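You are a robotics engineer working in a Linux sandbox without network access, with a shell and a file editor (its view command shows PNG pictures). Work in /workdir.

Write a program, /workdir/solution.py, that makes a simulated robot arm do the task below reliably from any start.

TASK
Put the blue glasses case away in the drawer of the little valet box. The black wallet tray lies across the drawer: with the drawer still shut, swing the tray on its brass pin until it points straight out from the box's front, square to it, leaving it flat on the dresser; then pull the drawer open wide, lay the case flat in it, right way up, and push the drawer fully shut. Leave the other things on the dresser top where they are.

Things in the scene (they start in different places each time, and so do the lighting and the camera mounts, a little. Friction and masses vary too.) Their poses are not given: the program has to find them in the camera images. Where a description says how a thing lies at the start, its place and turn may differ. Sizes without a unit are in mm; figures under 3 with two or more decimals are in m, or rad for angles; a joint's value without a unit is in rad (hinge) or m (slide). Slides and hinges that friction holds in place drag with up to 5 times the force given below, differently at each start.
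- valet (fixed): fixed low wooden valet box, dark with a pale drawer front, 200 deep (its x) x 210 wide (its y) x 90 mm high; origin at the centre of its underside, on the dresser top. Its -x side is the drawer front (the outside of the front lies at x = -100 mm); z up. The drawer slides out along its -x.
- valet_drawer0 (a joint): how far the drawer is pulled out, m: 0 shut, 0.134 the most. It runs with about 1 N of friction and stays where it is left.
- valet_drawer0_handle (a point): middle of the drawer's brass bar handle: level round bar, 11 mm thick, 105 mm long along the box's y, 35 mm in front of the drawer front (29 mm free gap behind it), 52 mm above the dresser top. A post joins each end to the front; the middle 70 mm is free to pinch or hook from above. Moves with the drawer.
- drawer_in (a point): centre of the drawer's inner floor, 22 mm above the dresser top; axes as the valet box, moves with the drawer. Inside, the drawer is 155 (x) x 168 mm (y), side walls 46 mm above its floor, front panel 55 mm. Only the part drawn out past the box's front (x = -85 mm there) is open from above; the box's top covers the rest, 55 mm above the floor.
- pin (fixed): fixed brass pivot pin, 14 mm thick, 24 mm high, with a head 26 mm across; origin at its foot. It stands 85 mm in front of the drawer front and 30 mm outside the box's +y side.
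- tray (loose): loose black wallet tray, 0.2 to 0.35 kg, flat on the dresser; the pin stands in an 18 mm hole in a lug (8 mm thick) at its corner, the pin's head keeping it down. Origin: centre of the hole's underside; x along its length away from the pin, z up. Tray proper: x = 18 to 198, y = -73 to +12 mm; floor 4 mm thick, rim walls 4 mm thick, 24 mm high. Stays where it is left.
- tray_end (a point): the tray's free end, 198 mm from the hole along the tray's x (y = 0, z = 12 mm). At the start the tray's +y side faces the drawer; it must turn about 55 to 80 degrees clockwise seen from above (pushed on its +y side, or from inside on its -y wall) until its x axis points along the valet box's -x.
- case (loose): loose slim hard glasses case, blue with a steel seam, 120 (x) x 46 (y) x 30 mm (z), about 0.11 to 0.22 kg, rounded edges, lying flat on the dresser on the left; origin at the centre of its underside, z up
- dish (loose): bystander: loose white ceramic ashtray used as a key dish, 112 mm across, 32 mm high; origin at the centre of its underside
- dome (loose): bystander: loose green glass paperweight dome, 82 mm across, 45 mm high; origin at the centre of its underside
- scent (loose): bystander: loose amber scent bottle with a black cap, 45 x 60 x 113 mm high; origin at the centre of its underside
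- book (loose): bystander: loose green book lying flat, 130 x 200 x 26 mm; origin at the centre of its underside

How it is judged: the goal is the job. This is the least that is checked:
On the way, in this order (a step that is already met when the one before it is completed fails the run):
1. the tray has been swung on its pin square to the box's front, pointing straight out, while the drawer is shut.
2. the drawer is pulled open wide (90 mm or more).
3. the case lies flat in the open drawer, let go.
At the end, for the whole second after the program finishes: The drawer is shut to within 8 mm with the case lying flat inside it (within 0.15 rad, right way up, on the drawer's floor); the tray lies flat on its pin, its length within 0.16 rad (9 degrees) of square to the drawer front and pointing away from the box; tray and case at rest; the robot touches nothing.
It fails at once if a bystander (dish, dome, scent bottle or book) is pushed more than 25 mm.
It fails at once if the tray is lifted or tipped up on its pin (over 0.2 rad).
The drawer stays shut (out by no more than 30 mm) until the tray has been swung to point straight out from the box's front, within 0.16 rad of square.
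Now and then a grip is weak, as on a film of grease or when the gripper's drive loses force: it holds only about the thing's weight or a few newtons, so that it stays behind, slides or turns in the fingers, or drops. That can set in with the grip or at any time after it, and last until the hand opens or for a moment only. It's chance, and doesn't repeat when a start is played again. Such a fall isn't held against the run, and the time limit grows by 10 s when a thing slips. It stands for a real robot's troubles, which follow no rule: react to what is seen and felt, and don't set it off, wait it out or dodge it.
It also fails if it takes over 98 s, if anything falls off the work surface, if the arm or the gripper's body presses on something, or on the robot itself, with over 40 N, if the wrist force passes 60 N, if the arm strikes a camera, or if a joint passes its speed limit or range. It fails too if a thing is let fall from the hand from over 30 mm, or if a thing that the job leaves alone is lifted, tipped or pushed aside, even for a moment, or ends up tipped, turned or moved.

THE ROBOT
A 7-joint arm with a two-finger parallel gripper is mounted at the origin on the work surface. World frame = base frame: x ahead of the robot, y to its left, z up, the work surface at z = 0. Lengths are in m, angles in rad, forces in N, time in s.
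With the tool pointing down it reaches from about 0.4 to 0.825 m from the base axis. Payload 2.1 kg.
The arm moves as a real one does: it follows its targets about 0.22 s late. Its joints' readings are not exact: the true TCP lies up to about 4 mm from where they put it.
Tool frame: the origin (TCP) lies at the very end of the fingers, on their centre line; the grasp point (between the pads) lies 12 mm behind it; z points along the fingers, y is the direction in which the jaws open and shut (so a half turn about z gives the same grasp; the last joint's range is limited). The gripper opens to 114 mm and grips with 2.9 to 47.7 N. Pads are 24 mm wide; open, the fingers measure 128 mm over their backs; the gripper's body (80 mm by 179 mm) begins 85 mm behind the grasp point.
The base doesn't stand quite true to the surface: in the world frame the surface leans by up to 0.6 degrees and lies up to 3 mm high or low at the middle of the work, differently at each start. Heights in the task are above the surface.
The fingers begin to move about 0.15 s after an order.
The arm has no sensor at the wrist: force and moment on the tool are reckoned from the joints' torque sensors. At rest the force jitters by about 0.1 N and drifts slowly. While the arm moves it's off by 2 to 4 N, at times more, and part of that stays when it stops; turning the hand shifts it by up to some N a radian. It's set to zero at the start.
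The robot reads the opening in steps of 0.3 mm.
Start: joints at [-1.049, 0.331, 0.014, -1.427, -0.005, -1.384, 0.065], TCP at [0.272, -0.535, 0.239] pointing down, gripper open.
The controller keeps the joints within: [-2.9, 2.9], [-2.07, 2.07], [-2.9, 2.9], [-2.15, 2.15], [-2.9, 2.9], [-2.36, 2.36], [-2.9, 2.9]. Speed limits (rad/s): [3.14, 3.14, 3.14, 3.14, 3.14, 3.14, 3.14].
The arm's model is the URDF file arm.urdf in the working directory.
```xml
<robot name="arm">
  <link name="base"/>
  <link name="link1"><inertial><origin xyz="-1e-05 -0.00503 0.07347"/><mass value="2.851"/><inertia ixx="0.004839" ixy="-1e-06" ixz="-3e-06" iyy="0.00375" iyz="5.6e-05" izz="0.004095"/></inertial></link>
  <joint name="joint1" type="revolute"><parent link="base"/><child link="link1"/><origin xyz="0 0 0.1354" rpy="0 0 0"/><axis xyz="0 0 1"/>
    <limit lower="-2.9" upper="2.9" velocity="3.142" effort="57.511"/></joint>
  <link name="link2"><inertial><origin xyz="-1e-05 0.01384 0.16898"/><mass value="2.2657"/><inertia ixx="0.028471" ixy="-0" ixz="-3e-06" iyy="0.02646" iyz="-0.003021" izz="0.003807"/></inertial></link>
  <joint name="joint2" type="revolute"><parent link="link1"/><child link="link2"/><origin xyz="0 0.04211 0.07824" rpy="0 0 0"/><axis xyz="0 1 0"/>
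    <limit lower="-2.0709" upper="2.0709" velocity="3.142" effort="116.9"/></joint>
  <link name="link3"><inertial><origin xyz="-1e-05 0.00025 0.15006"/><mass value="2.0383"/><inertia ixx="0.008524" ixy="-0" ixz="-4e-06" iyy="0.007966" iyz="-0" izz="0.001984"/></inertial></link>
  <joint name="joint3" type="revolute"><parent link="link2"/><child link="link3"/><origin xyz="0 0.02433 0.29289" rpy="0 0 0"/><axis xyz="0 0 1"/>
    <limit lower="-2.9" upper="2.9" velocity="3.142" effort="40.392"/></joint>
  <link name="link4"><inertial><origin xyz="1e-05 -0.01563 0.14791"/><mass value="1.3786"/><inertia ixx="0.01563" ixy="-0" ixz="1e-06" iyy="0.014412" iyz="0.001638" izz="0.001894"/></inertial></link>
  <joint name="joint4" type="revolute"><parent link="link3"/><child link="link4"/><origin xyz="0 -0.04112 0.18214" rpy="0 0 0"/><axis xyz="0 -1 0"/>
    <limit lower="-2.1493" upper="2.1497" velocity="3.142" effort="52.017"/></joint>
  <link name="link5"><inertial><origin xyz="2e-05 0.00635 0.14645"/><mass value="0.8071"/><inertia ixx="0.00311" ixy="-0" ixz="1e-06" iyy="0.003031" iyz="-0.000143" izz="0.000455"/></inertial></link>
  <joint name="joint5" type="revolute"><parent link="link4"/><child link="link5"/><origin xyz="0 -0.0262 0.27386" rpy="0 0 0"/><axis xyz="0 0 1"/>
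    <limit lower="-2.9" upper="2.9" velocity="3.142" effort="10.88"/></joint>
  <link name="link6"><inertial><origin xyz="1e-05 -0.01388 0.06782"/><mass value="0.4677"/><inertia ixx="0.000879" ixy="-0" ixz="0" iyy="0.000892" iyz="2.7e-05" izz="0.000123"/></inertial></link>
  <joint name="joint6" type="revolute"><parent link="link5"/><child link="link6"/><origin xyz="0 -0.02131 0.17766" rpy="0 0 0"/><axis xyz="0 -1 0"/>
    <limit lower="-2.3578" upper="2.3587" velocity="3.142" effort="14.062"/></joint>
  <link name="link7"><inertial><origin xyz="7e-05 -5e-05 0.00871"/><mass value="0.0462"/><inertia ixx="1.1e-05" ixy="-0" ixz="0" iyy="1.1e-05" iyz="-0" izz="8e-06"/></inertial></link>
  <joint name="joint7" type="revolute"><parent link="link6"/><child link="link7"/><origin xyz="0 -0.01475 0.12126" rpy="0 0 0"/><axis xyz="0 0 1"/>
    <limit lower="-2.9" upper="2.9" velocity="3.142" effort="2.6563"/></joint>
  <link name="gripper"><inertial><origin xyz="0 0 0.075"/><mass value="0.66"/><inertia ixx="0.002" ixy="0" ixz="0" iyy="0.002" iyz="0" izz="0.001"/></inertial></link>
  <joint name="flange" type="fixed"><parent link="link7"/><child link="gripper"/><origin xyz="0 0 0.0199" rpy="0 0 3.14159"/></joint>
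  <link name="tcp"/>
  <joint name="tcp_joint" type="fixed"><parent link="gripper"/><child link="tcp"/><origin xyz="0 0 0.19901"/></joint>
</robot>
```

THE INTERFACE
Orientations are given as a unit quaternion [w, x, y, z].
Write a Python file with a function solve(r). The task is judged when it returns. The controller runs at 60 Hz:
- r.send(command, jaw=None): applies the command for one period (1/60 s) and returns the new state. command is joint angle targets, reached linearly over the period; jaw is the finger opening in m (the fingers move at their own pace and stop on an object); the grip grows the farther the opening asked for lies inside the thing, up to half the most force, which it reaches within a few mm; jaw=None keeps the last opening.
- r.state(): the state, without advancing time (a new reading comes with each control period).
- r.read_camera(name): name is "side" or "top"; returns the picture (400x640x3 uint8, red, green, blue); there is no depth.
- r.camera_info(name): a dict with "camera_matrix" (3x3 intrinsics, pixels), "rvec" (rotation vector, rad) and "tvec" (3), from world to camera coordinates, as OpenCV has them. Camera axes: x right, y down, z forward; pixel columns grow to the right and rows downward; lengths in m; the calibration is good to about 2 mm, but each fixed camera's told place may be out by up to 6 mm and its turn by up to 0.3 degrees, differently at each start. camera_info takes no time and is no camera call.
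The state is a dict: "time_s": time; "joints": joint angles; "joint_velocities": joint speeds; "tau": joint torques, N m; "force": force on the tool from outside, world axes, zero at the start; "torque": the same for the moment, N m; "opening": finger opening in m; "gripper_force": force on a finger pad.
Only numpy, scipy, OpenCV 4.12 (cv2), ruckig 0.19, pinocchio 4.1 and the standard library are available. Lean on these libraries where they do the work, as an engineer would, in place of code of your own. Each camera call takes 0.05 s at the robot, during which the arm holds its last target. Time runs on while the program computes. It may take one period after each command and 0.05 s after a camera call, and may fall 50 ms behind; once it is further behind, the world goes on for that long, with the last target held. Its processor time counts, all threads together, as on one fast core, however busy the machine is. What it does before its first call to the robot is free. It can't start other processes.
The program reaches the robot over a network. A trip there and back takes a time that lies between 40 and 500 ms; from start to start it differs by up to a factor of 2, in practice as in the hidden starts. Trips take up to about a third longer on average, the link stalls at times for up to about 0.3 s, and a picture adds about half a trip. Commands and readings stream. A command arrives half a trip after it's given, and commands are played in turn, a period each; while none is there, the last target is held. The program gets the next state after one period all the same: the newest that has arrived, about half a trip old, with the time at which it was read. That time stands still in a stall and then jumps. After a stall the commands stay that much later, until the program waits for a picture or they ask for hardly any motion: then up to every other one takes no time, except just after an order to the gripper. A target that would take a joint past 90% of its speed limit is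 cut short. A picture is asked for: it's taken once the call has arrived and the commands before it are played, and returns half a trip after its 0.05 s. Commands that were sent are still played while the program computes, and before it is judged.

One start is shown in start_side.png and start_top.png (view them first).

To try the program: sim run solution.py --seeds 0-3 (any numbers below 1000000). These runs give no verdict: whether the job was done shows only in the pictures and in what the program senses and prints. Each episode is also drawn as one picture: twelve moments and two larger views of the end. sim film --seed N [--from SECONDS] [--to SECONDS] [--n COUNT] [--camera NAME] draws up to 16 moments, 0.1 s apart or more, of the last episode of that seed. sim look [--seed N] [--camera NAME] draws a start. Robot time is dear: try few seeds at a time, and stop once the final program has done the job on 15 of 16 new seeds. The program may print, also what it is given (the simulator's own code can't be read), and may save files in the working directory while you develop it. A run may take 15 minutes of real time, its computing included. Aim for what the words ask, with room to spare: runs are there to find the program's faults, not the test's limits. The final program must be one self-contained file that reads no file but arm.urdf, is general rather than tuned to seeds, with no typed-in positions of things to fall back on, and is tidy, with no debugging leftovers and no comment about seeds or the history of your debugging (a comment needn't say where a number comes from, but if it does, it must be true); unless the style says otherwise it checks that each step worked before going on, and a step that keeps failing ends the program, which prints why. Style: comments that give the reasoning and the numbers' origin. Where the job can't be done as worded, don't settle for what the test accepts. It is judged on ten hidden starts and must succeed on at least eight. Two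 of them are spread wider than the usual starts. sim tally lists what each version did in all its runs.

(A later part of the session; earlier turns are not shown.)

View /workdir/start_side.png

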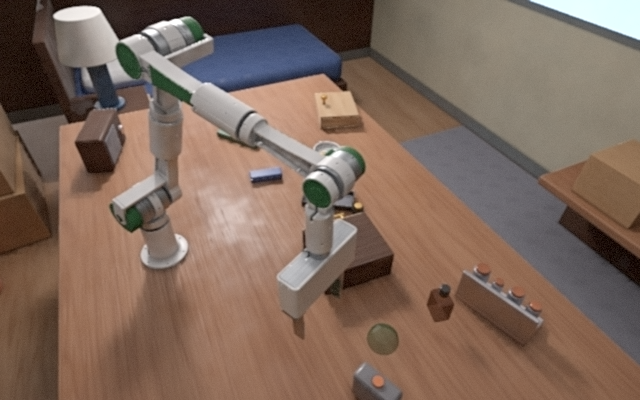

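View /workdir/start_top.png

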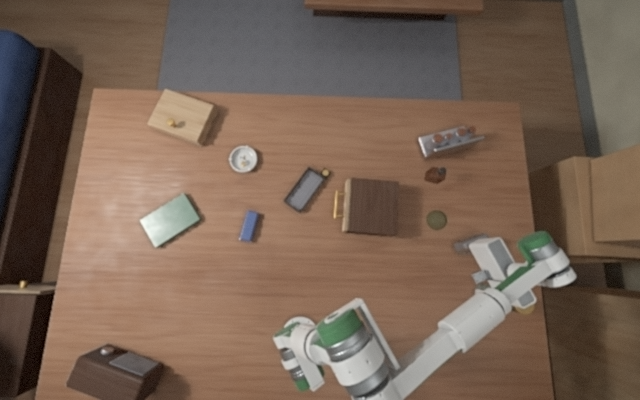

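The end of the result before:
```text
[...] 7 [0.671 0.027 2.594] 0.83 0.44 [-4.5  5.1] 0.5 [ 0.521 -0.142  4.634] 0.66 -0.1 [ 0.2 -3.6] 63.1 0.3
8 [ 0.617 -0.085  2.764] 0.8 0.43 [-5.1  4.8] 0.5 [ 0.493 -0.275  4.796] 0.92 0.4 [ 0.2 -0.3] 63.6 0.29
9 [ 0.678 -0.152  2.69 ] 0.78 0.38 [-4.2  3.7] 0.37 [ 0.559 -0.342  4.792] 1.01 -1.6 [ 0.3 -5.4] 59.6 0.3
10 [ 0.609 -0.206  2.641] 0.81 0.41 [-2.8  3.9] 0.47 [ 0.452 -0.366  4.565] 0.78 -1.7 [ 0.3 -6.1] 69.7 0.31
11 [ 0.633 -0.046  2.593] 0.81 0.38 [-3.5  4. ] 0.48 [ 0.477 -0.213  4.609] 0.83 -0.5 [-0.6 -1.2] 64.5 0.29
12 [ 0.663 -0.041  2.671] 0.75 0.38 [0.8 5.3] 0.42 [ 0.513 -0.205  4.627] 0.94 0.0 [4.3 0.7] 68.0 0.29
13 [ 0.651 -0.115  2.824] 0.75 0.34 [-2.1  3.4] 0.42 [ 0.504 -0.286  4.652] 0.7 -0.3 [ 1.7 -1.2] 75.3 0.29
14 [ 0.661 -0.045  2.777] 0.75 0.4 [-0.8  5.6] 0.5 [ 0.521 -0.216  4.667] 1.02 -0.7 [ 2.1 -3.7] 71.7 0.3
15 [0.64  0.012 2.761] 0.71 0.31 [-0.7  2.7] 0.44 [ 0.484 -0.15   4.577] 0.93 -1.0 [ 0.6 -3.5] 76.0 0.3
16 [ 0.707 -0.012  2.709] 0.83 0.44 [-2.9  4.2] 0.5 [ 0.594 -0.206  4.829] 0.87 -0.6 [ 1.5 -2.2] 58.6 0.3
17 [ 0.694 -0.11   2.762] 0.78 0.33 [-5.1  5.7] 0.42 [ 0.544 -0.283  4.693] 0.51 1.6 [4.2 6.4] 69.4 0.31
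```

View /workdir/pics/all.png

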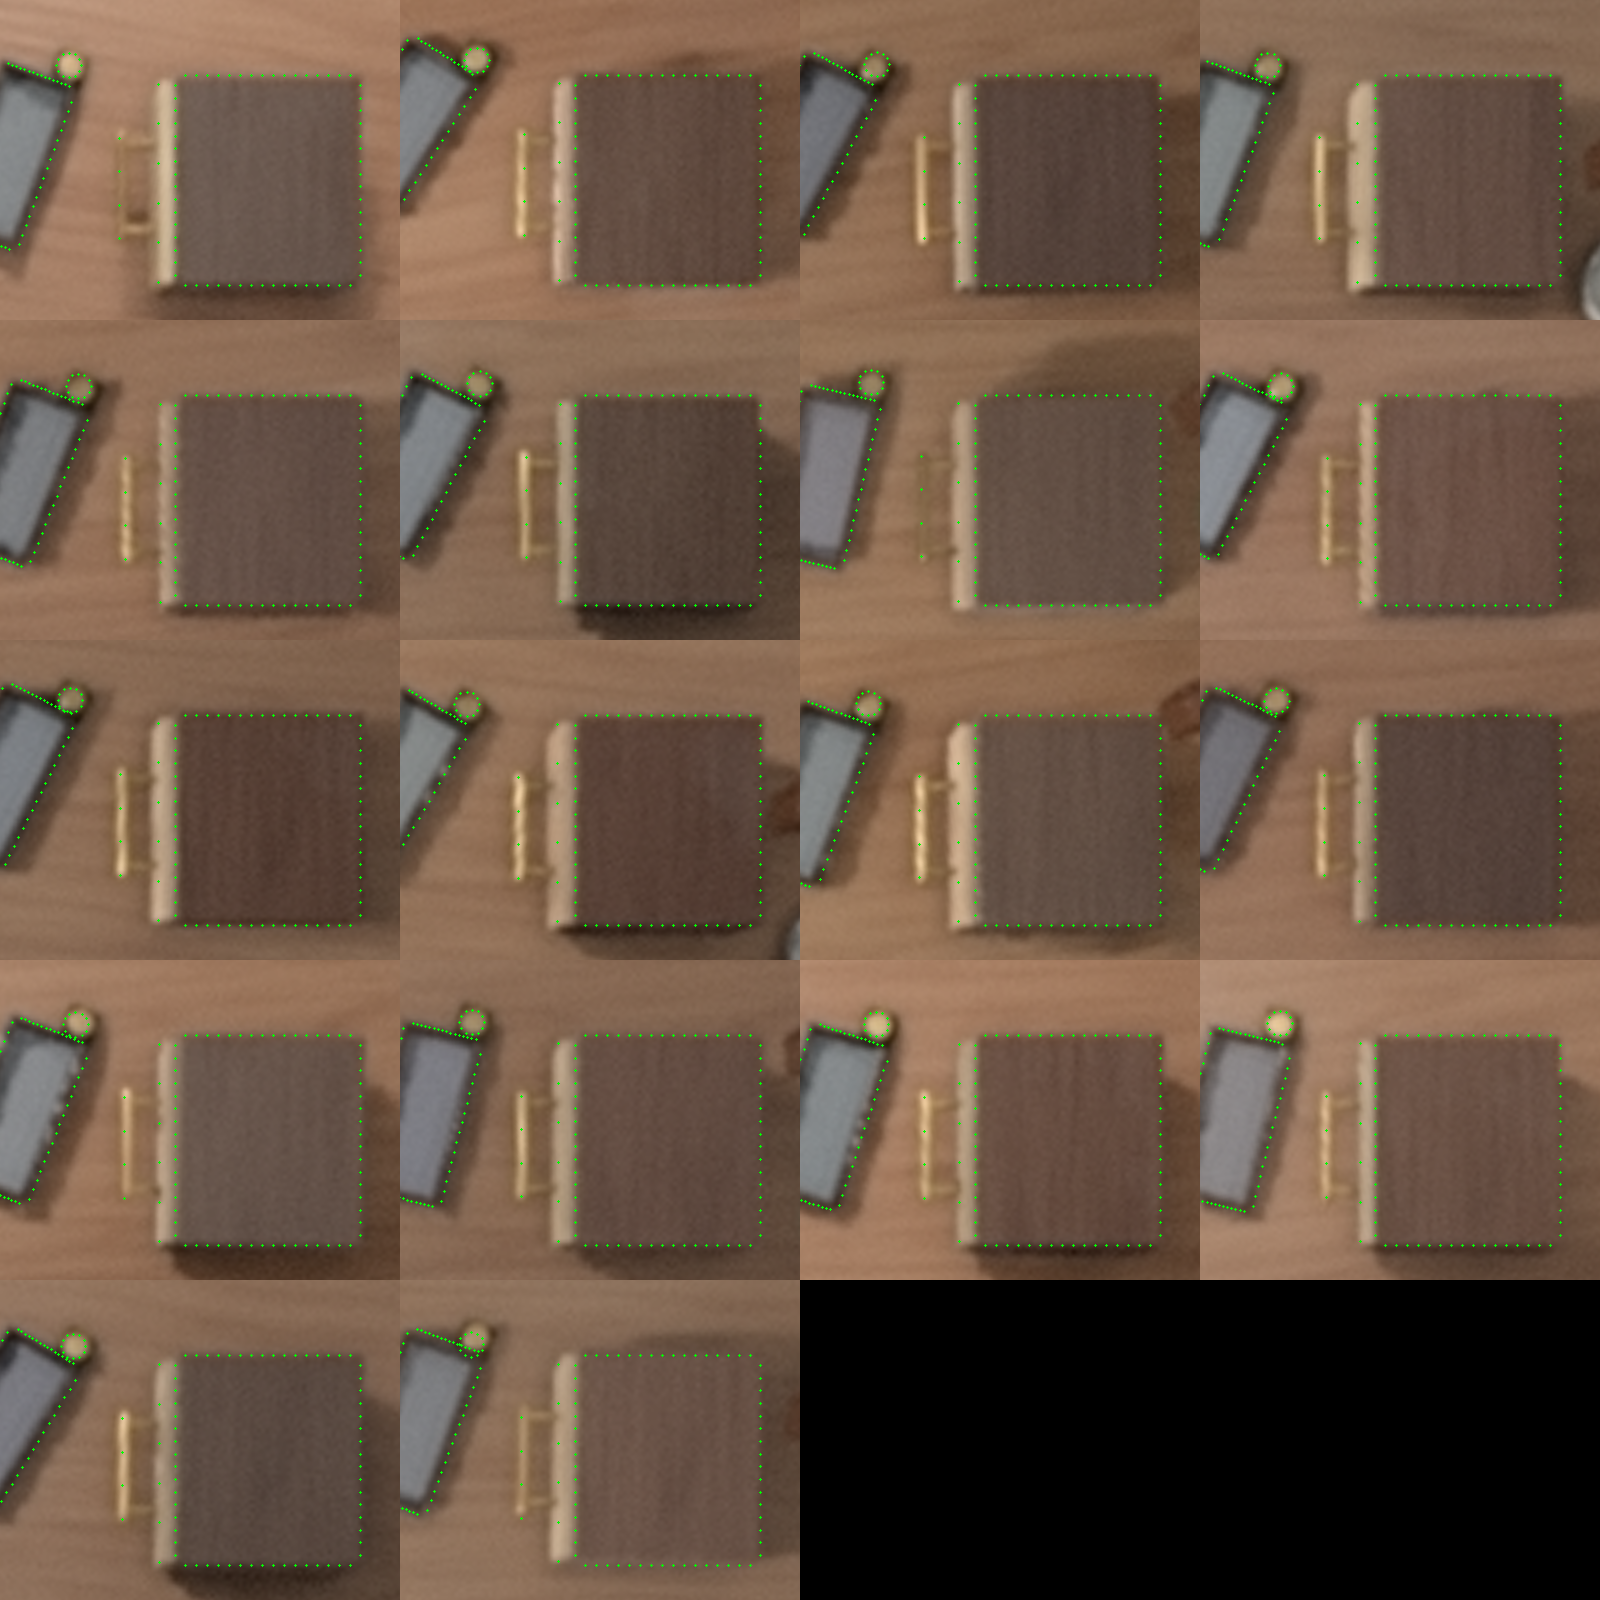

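```bash
cd /workdir; cat > arm.py <<'E'
import pinocchio as pin
from ruckig import InputParameter, OutputParameter, Result, Ruckig, Synchronization
DT=1/60
def down(yaw):
    c,s=np.cos(yaw),np.sin(yaw)
    return np.array([[-s,c,0],[c,s,0],[0,0,-1.]])
class Arm:
    def __init__(self,r):
        self.model=pin.buildModelFromUrdf("arm.urdf"); self.data=self.model.createData(); self.tcp=self.model.getFrameId("tcp")
        self.r=r; self.s=r.state(); self.q=np.array(self.s["joints"]); T=self.fk(self.q)
        self.x=np.r_[T.translation,np.arctan2(T.rotation[1,1],T.rotation[0,1])]; self.log=[]
    def fk(self,q):
        pin.framesForwardKinematics(self.model,self.data,q); return self.data.oMf[self.tcp].copy()
    def step(self,x,jaw=None):
        q=self.q
        for _ in range(2):
            T=self.fk(q); e=np.r_[x[:3]-T.translation,pin.log3(down(x[3])@T.rotation.T)]
            J=pin.computeFrameJacobian(self.model,self.data,q,self.tcp,pin.LOCAL_WORLD_ALIGNED); J[:,2]=0
            q=q+J.T@np.linalg.solve(J@J.T+1e-6*np.eye(6),e)
        self.q=q; self.x=np.array(x); self.s=s=self.r.send(q,jaw)
        self.log.append(np.r_[s["time_s"],x,self.fk(s["joints"]).translation,s["force"],s["opening"],s["gripper_force"]])
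    def move(self,x,v=.4,stop=None,jaw=None):
        o,i,out=Ruckig(4,DT),InputParameter(4),OutputParameter(4)
        i.current_position=self.x; i.target_position=x; i.max_velocity=[v,v,v,1.8]; i.max_acceleration=[1,1,1,4]; i.max_jerk=[6,6,6,25]; i.synchronization=Synchronization.Phase
        while True:
            res=o.update(i,out); self.step(np.array(out.new_position),jaw); out.pass_to_input(i)
            if res!=Result.Working or (stop and stop()): return
    def hold(self,t,jaw=None):
        for _ in range(int(t*60)): self.step(self.x,jaw)
E
cat vis.py arm.py > exp.py; cat >> exp.py <<'E'
import pickle
def solve(r):
    a=Arm(r); print(a.x)
    v=View(r.read_camera("top"),r.camera_info("top")); tr,_=find_tray(v); p,_=polish(lambda p:pin_score(v,p),tr[:2],(.003,.003)); ap=find_box(v,p)
    ys=tr[2]+np.pi-np.radians(np.arange(35,100,1.)); b,_=polish(lambda p:box_score(v,p),ap(ys[np.argmax([box_score(v,ap(y)) for y in ys])]),(.003,.003,.02))
    yaw=a.x[3]+wrap(b[2]-a.x[3]-1,np.pi)+1
    P=lambda x,y,z: np.r_[place(b,[x,y,z]),yaw]
    a.move(P(-.17,-.04,.16),jaw=0); a.move(P(-.17,-.04,.015),.2); a.hold(.8); print(a.q)
    f=a.s["force"].copy(); a.move(P(-.17,-.04,-.02),.012,lambda:a.s["force"][2]-f[2]>6); a.hold(.6)
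    a.move(P(-.17,-.04,.04),.2); a.move(P(-.165,0,.04),.2); a.hold(.6)
    ims=[r.read_camera(c) for c in("top","side")]
    f=a.s["force"].copy(); a.move(P(-.125,0,.04),.012,lambda:np.linalg.norm(a.s["force"]-f)>7); a.hold(.6)
    a.move(P(-.17,0,.04),.2); a.move(P(-.17,0,.15),.3);a.move(np.r_[.4,-.35,.15,yaw+1.57]);a.hold(1,.06); ims+=[r.read_camera(c) for c in("top","side")]
    pickle.dump((np.array(a.log),b,ims),open("exp.pkl","wb"))
E
sim run exp.py --seeds 0; python3 -c "
import pickle,numpy as np,cv2
np.set_printoptions(suppress=True,linewidth=200,precision=1)
L,b,ims=pickle.load(open('exp.pkl','rb'));print(b*1e3)
for l in L[::8]: print('%.2f'%l[0],l[1:4]*1e3,(l[5:8]-l[1:4])*1e3,l[8:11],round(l[11]*1e3,1),round(l[12],1))
cv2.imwrite('pics/e.png',cv2.resize(np.vstack([np.hstack(ims[:2]),np.hstack(ims[2:])])[...,::-1],None,fx=1.5,fy=1.5,interpolation=cv2.INTER_CUBIC))
"; python3 -c "import matplotlib"
```

View /workdir/pics/e.png

```text
seed 0: ran (17.89 s, 0.32 s of it while the program computed)
  peaks (forces smoothed over 0.04 s; joint_speed as a share of its limit): {'wrist_N': 30.76, 'joint_speed': 0.89}
  printed:
    [ 0.27593039 -0.53301236  0.2357329  -2.6686221 ]
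    [-0.02200058  0.19672487  0.01736464 -2.17476936 -0.00487469 -0.77013325
      0.14212747]
seed 0 drawn, picture: /workdir/pics/film_19_0.png
1 run
[ 423.5 -213.4 4568.8]
0.50 [ 275.9 -533.   235.7] [0.2 0.  0. ] [-0.2 -0.9 -0.1] 113.5 0.0
0.63 [ 276.8 -529.6  235.2] [-0.8 -3.3  0.6] [-0.2 -0.8 -0.2] 113.5 0.0
0.72 [ 281.6 -511.9  232.5] [ -5.6 -21.2   3.3] [-0.2 -0.5 -0.4] 113.5 0.0
0.88 [ 291.1 -476.3  227. ] [-14.7 -56.    8. ] [-0.2 -0.5  0.3] 99.9 0.0
1.03 [ 304.5 -426.3  219.4] [-25.8 -94.8  13.8] [-0.1 -0.4  0.1] 80.1 0.0
1.16 [ 318.8 -373.   211.2] [ -33.4 -125.    18.9] [-1.2 -1.2  0.2] 63.3 0.0
1.30 [ 333.1 -319.7  203. ] [ -35.2 -136.2   21.3] [-2.3 -0.4  0.1] 44.1 0.0
1.41 [ 347.4 -266.3  194.8] [ -37.9 -150.1   23.9] [-1.7  0.9 -0.6] 29.4 0.0
1.57 [ 361.7 -213.   186.6] [ -34.6 -141.5   23. ] [-3.4  0.2 -0.9] 8.0 0.0
1.70 [ 376.  -159.7  178.4] [ -33.4 -140.7   23.1] [-3.5 -0.4 -0.4] 0.5 0.0
1.83 [ 389.9 -107.9  170.5] [ -33.1 -139.3   22.8] [-3.6  0.2 -0.5] 0.5 0.0
1.97 [400.6 -68.  164.4] [ -29.6 -126.    20.6] [-3.5  0.3 -0.7] 0.5 0.0
2.10 [406.6 -45.7 161. ] [-21.8 -96.1  15.9] [-4.9 -0.7 -1.2] 0.5 0.0
2.23 [408.2 -39.6 160. ] [-12.  -56.4  10.5] [-5.8 -0.2 -0.7] 0.5 0.0
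2.37 [408.3 -39.5 159.7] [ -4.4 -24.1   6.6] [-5.1 -1.6 -2.1] 0.5 0.0
2.50 [408.3 -39.5 152. ] [-0.8 -7.2 11.6] [-4.6 -1.4 -1.7] 0.5 0.0
2.62 [408.3 -39.5 130. ] [ 0.1 -1.7 31.4] [-4.4 -1.4 -0.5] 0.5 0.0
2.77 [408.3 -39.5 103.3] [ 0.6 -0.1 50.9] [-4.9 -1.  -0.2] 0.5 0.0
2.90 [408.3 -39.5  76.7] [ 0.6  0.2 60.7] [-4.4 -1.1  0.1] 0.5 0.0
3.02 [408.3 -39.5  50. ] [ 0.7  0.2 65.7] [-4.6 -1.4 -0.9] 0.5 0.0
3.16 [408.3 -39.5  26.2] [ 0.7  0.3 64. ] [-4.9 -1.8 -0.8] 0.5 0.0
3.30 [408.3 -39.5  15.8] [ 0.8  0.3 47.6] [-5.8 -0.8 -1. ] 0.5 0.0
3.42 [408.3 -39.5  15. ] [ 3.8  0.2 28.6] [-5.9 -1.5 -1. ] 0.5 0.0
3.57 [408.3 -39.5  15. ] [11.3  0.2 15.1] [-6.  -0.8 -0.7] 0.5 0.0
3.70 [408.3 -39.5  15. ] [14.8  0.  10.4] [-5.6 -1.  -1.2] 0.5 0.0
3.82 [408.3 -39.5  15. ] [15.4 -0.1  9.1] [-5.1 -1.4 -1.1] 0.5 0.0
3.97 [408.3 -39.5  15. ] [16.2 -0.1  8.5] [-5.9 -1.2 -1. ] 0.5 0.0
4.10 [408.3 -39.5  15. ] [16.5 -0.1  8.4] [-5.9 -0.8 -0.8] 0.5 0.0
4.23 [408.3 -39.5  15. ] [16.7 -0.1  8.4] [-5.6 -0.7 -0.8] 0.5 0.0
4.35 [408.3 -39.5  13.5] [16.8 -0.1  9.8] [-5.7 -0.8 -1. ] 0.5 0.0
4.49 [408.3 -39.5  11.9] [16.9 -0.1 11.3] [-5.6 -0.8 -0.8] 0.5 0.0
4.62 [408.3 -39.5  10.3] [17.4 -0.1 12.3] [-6.  -1.  -0.5] 0.5 0.0
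4.76 [408.3 -39.5   8.7] [17.9 -0.1 12.7] [-5.7 -1.  -0.9] 0.5 0.0
4.89 [408.3 -39.5   7.1] [18.7 -0.1 13.1] [-5.9 -0.9 -0.9] 0.5 0.0
5.03 [408.3 -39.5   5.5] [19.6 -0.1 13.5] [-6.  -1.  -0.8] 0.5 0.0
5.17 [408.3 -39.5   3.9] [20.5 -0.1 13.8] [-6.3 -1.7 -0.4] 0.5 0.0
5.29 [408.3 -39.5   2.3] [21.3 -0.2 14.3] [-6.1 -1.6 -0.2] 0.5 0.0
5.43 [408.3 -39.5   0.7] [22.2 -0.2 14.6] [-5.8 -1.7 -0.4] 0.5 0.0
5.56 [408.3 -39.5  -0.9] [23.  -0.2 15. ] [-5.7 -1.5 -0.5] 0.5 0.0
5.69 [408.3 -39.5  -2.5] [23.8 -0.2 15.3] [-5.8 -1.9 -0.7] 0.5 0.0
5.83 [408.3 -39.5  -4.1] [24.7 -0.2 15.6] [-5.5 -1.  -0.8] 0.5 0.0
5.96 [408.3 -39.5  -5.7] [25.5 -0.2 16. ] [-5.1 -1.7 -0.7] 0.5 0.0
6.09 [408.3 -39.5  -7.3] [26.3 -0.2 16.3] [-5.2 -0.7 -1.4] 0.5 0.0
6.23 [408.3 -39.5  -8.9] [27.1 -0.2 16.5] [-4.9 -1.3 -1.1] 0.5 0.0
6.37 [408.3 -39.5 -10.5] [27.9 -0.1 16.8] [-4.6 -0.7 -1. ] 0.5 0.0
6.48 [408.3 -39.5 -12.1] [28.6 -0.1 17.3] [-4.9 -0.8 -0.4] 0.5 0.0
6.63 [408.3 -39.5 -13.7] [29.5 -0.1 17.4] [-5.3 -0.6 -0.3] 0.5 0.0
6.77 [408.3 -39.5 -15.1] [29.9 -0.1 17.9] [-7.1  0.4  7.5] 0.5 4.1
6.88 [408.3 -39.5 -15.1] [29.9 -0.2 17.7] [-9.7  1.6 17.6] 0.5 9.2
7.03 [408.3 -39.5 -15.1] [29.9 -0.2 17.6] [-12.9   2.1  25.5] 0.5 13.1
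7.17 [408.3 -39.5 -15.1] [29.9 -0.2 17.6] [-14.    2.5  28. ] 0.5 14.3
7.29 [408.3 -39.5 -15.1] [29.9 -0.2 17.6] [-14.3   2.7  28.5] 0.5 14.6
7.42 [408.3 -39.5 -14.5] [29.9 -0.2 17. ] [-14.3   2.6  28.6] 0.5 14.7
7.57 [408.3 -39.5  -5.1] [29.9 -0.2  7.7] [-14.3   2.6  28.8] 0.5 14.7
7.69 [408.3 -39.5  15.4] [ 29.9  -0.2 -12.9] [-14.1   2.6  28.6] 0.5 14.6
7.83 [408.3 -39.5  34. ] [ 30.1  -0.3 -30. ] [-5.  -0.3 -1.5] 0.5 0.0
7.97 [408.3 -39.5  39.9] [ 21.   -0.5 -24.4] [-5.1 -1.7 -0.8] 0.5 0.0
8.10 [408.8 -39.6  40. ] [ 10.7  -0.  -11.6] [-4.4 -0.2 -0.6] 0.5 0.0
8.23 [417.8 -42.1  40. ] [-3.9  2.6 -3.5] [-5.6 -1.7 -0. ] 0.5 0.0
8.37 [434.6 -46.7  40. ] [-23.2   7.2  -0.8] [-5.3 -1.8  0.2] 0.5 0.0
8.50 [445.9 -49.8  40. ] [-32.4   8.7  -0.4] [-5.4 -0.6 -0.2] 0.5 0.0
8.63 [447.1 -50.1  40. ] [-20.4   5.5   0.3] [-6.1 -1.5 -1. ] 0.5 0.0
8.77 [447.1 -50.1  40. ] [-5.9  2.   0.3] [-4.2 -1.2 -1. ] 0.5 0.0
8.89 [447.1 -50.1  40. ] [-1.9  0.2  0. ] [-5.4 -0.3 -0.6] 0.5 0.0
9.03 [447.1 -50.1  40. ] [-0.4 -0.2 -0.1] [-6.  -1.5 -0.4] 0.5 0.0
9.14 [447.1 -50.1  40. ] [-0.1 -0.1 -0. ] [-6.2 -1.4 -0.5] 0.5 0.0
9.77 [447.1 -50.6  40. ] [ 0.1  0.5 -0. ] [-6.1 -1.9 -0.1] 0.5 0.0
9.90 [446.8 -52.2  40. ] [ 0.3  2.1 -0. ] [-5.9 -1.9 -0. ] 0.5 0.0
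10.03 [446.6 -53.8  40. ] [ 0.5  3.2 -0. ] [-6.3 -1.9 -0.3] 0.5 0.0
10.17 [446.4 -55.4  40. ] [ 0.6  3.7 -0. ] [-5.3 -1.1  0. ] 0.5 0.0
10.29 [446.1 -57.   40. ] [ 0.7  3.9 -0. ] [-5.1 -1.6 -0.2] 0.5 0.0
10.43 [445.9 -58.6  40. ] [ 0.7  3.9 -0. ] [-5.1 -1.3 -0.3] 0.5 0.0
10.56 [445.7 -60.2  40. ] [ 0.7  4.  -0. ] [-5.4 -0.6 -0.2] 0.5 0.0
10.69 [445.4 -61.8  40. ] [ 0.8  4.  -0. ] [-4.7 -0.7 -0.1] 0.5 0.0
10.83 [445.2 -63.4  40. ] [ 0.8  3.9 -0. ] [-5.2 -0.6  0.6] 0.5 0.0
10.95 [445. -65.  40.] [ 0.8  4.1 -0. ] [-5.1 -0.3 -0.2] 0.5 0.0
11.10 [444.8 -66.6  40. ] [ 0.8  3.9 -0. ] [-5.3 -0.9 -0.8] 0.5 0.0
11.23 [444.5 -68.2  40. ] [ 0.8  4.  -0. ] [-5.7 -0.8 -1.2] 0.5 0.0
11.37 [444.3 -69.8  40. ] [ 0.9  4.7 -0. ] [-6.2  1.3 -1.3] 0.5 0.0
11.50 [444.1 -71.4  40. ] [ 1.1  6.1 -0.1] [-5.7  3.2 -1.4] 0.5 1.2
11.63 [443.9 -72.2  40. ] [ 1.3  6.9 -0.2] [-4.3  4.6  0.7] 0.5 2.8
11.75 [443.9 -72.2  40. ] [ 1.4  6.8 -0.2] [-4.   6.5 -0.7] 0.5 2.8
11.89 [443.9 -72.2  40. ] [ 1.4  7.8 -0.3] [-2.  17.1 -3.2] 0.5 0.0
12.03 [443.9 -72.2  40. ] [ 1.2  6.6 -0.3] [-4.4  4.1 -1. ] 0.5 6.0
12.17 [443.9 -72.2  40. ] [ 1.4  7.  -0.4] [-3.5 11.2 -3.3] 0.5 0.3
12.30 [444.3 -69.8  40. ] [ 1.3  5.  -0.3] [-3.2 14.2 -2.6] 0.5 0.0
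12.42 [446.  -58.2  40. ] [-0.6 -7.3 -0.3] [-5.7  1.6  3.2] 0.5 10.5
12.57 [447.6 -47.1  40. ] [ -2.1 -18.   -0.3] [-4.   1.3  2.6] 0.5 7.0
12.70 [447.9 -45.2  40. ] [ -2.4 -19.    0. ] [-4.9 -0.5 -0.7] 0.5 0.0
12.81 [447.9 -45.2  42.4] [ -2.4 -13.1  -2.3] [-4.3 -0.8 -0.9] 0.5 0.0
12.96 [447.9 -45.2  58. ] [ -0.3  -3.7 -17.9] [-4.7 -2.4  0. ] 0.5 0.0
13.09 [447.9 -45.2  88.5] [ -1.4  -1.  -47.8] [-4.6 -1.5 -0.7] 0.5 0.0
13.23 [447.9 -45.2 121.7] [ -2.6  -0.4 -69.3] [-5.2 -1.5 -1.5] 0.5 0.0
13.36 [447.9 -45.2 143.8] [ -0.5  -0.3 -69.2] [-5.6 -1.2 -0.6] 0.5 0.0
13.49 [447.9 -45.2 149.9] [  0.5  -0.1 -45.7] [-6.1 -0.6 -0.8] 0.5 0.0
13.63 [447.8 -45.4 150. ] [  1.    0.2 -19.5] [-4.9 -3.1 -1.5] 0.5 0.0
13.77 [446.8 -51.6 150. ] [ 1.4  6.4 -6.7] [-4.1 -1.1 -1.6] 0.5 0.0
13.90 [443.8 -70.9 150. ] [ 3.9 25.8 -2.4] [-5.5  0.4 -0.3] 0.5 0.0
14.03 [ 438.6 -104.1  150. ] [ 8.2 53.9 -1. ] [-5.3  0.5 -0.8] 0.5 0.0
14.15 [ 431.7 -148.3  150. ] [13.4 86.3 -0.6] [-5.4 -0.  -0.8] 0.5 0.0
14.29 [ 424.4 -194.9  150. ] [ 17.  105.7   0.2] [-5.7 -1.  -1.1] 0.5 0.0
14.43 [ 417.  -241.5  150. ] [ 19.3 114.8   1.3] [-7.  -2.8 -0.7] 0.5 0.0
14.57 [ 410.  -286.4  150. ] [ 19.7 113.4   1.6] [-6.9 -4.2 -0.6] 0.5 0.0
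14.70 [ 404.5 -321.1  150. ] [ 18.3 103.4   1.6] [-7.1 -5.1 -0.8] 0.5 0.0
14.83 [ 401.3 -342.   150. ] [14.7 80.6  1.7] [-6.2 -7.  -0.2] 0.5 0.0
14.96 [ 400.1 -349.6  150. ] [ 8.6 50.2  1.7] [-6.6 -6.7 -0.4] 0.5 0.0
15.10 [ 400. -350.  150.] [ 1.5 19.9  1.7] [-6.3 -7.6 -0.1] 0.5 0.0
15.22 [ 400. -350.  150.] [-0.3  6.8  1.6] [-5.4 -8.6  0. ] 0.5 0.0
15.37 [ 400. -350.  150.] [0.5 2.8 1.4] [-5.2 -8.5 -1.1] 4.3 0.0
15.50 [ 400. -350.  150.] [0.2 1.6 0.9] [-5.9 -8.7 -0.9] 20.6 0.0
15.63 [ 400. -350.  150.] [-0.6  1.3  0.4] [-4.7 -8.8 -1.1] 38.4 0.0
15.76 [ 400. -350.  150.] [-1.2  1.3  0.2] [-4.1 -8.1 -1.2] 55.0 0.0
15.90 [ 400. -350.  150.] [-0.7  0.6  0.1] [-5.1 -7.9 -1.2] 59.8 0.0
16.03 [ 400. -350.  150.] [-0.4  0.3  0. ] [-5.  -7.6 -1. ] 60.1 0.0
Traceback (most recent call last):
  File "<string>", line 1, in <module>
    import matplotlib
ModuleNotFoundError: No module named 'matplotlib'
```

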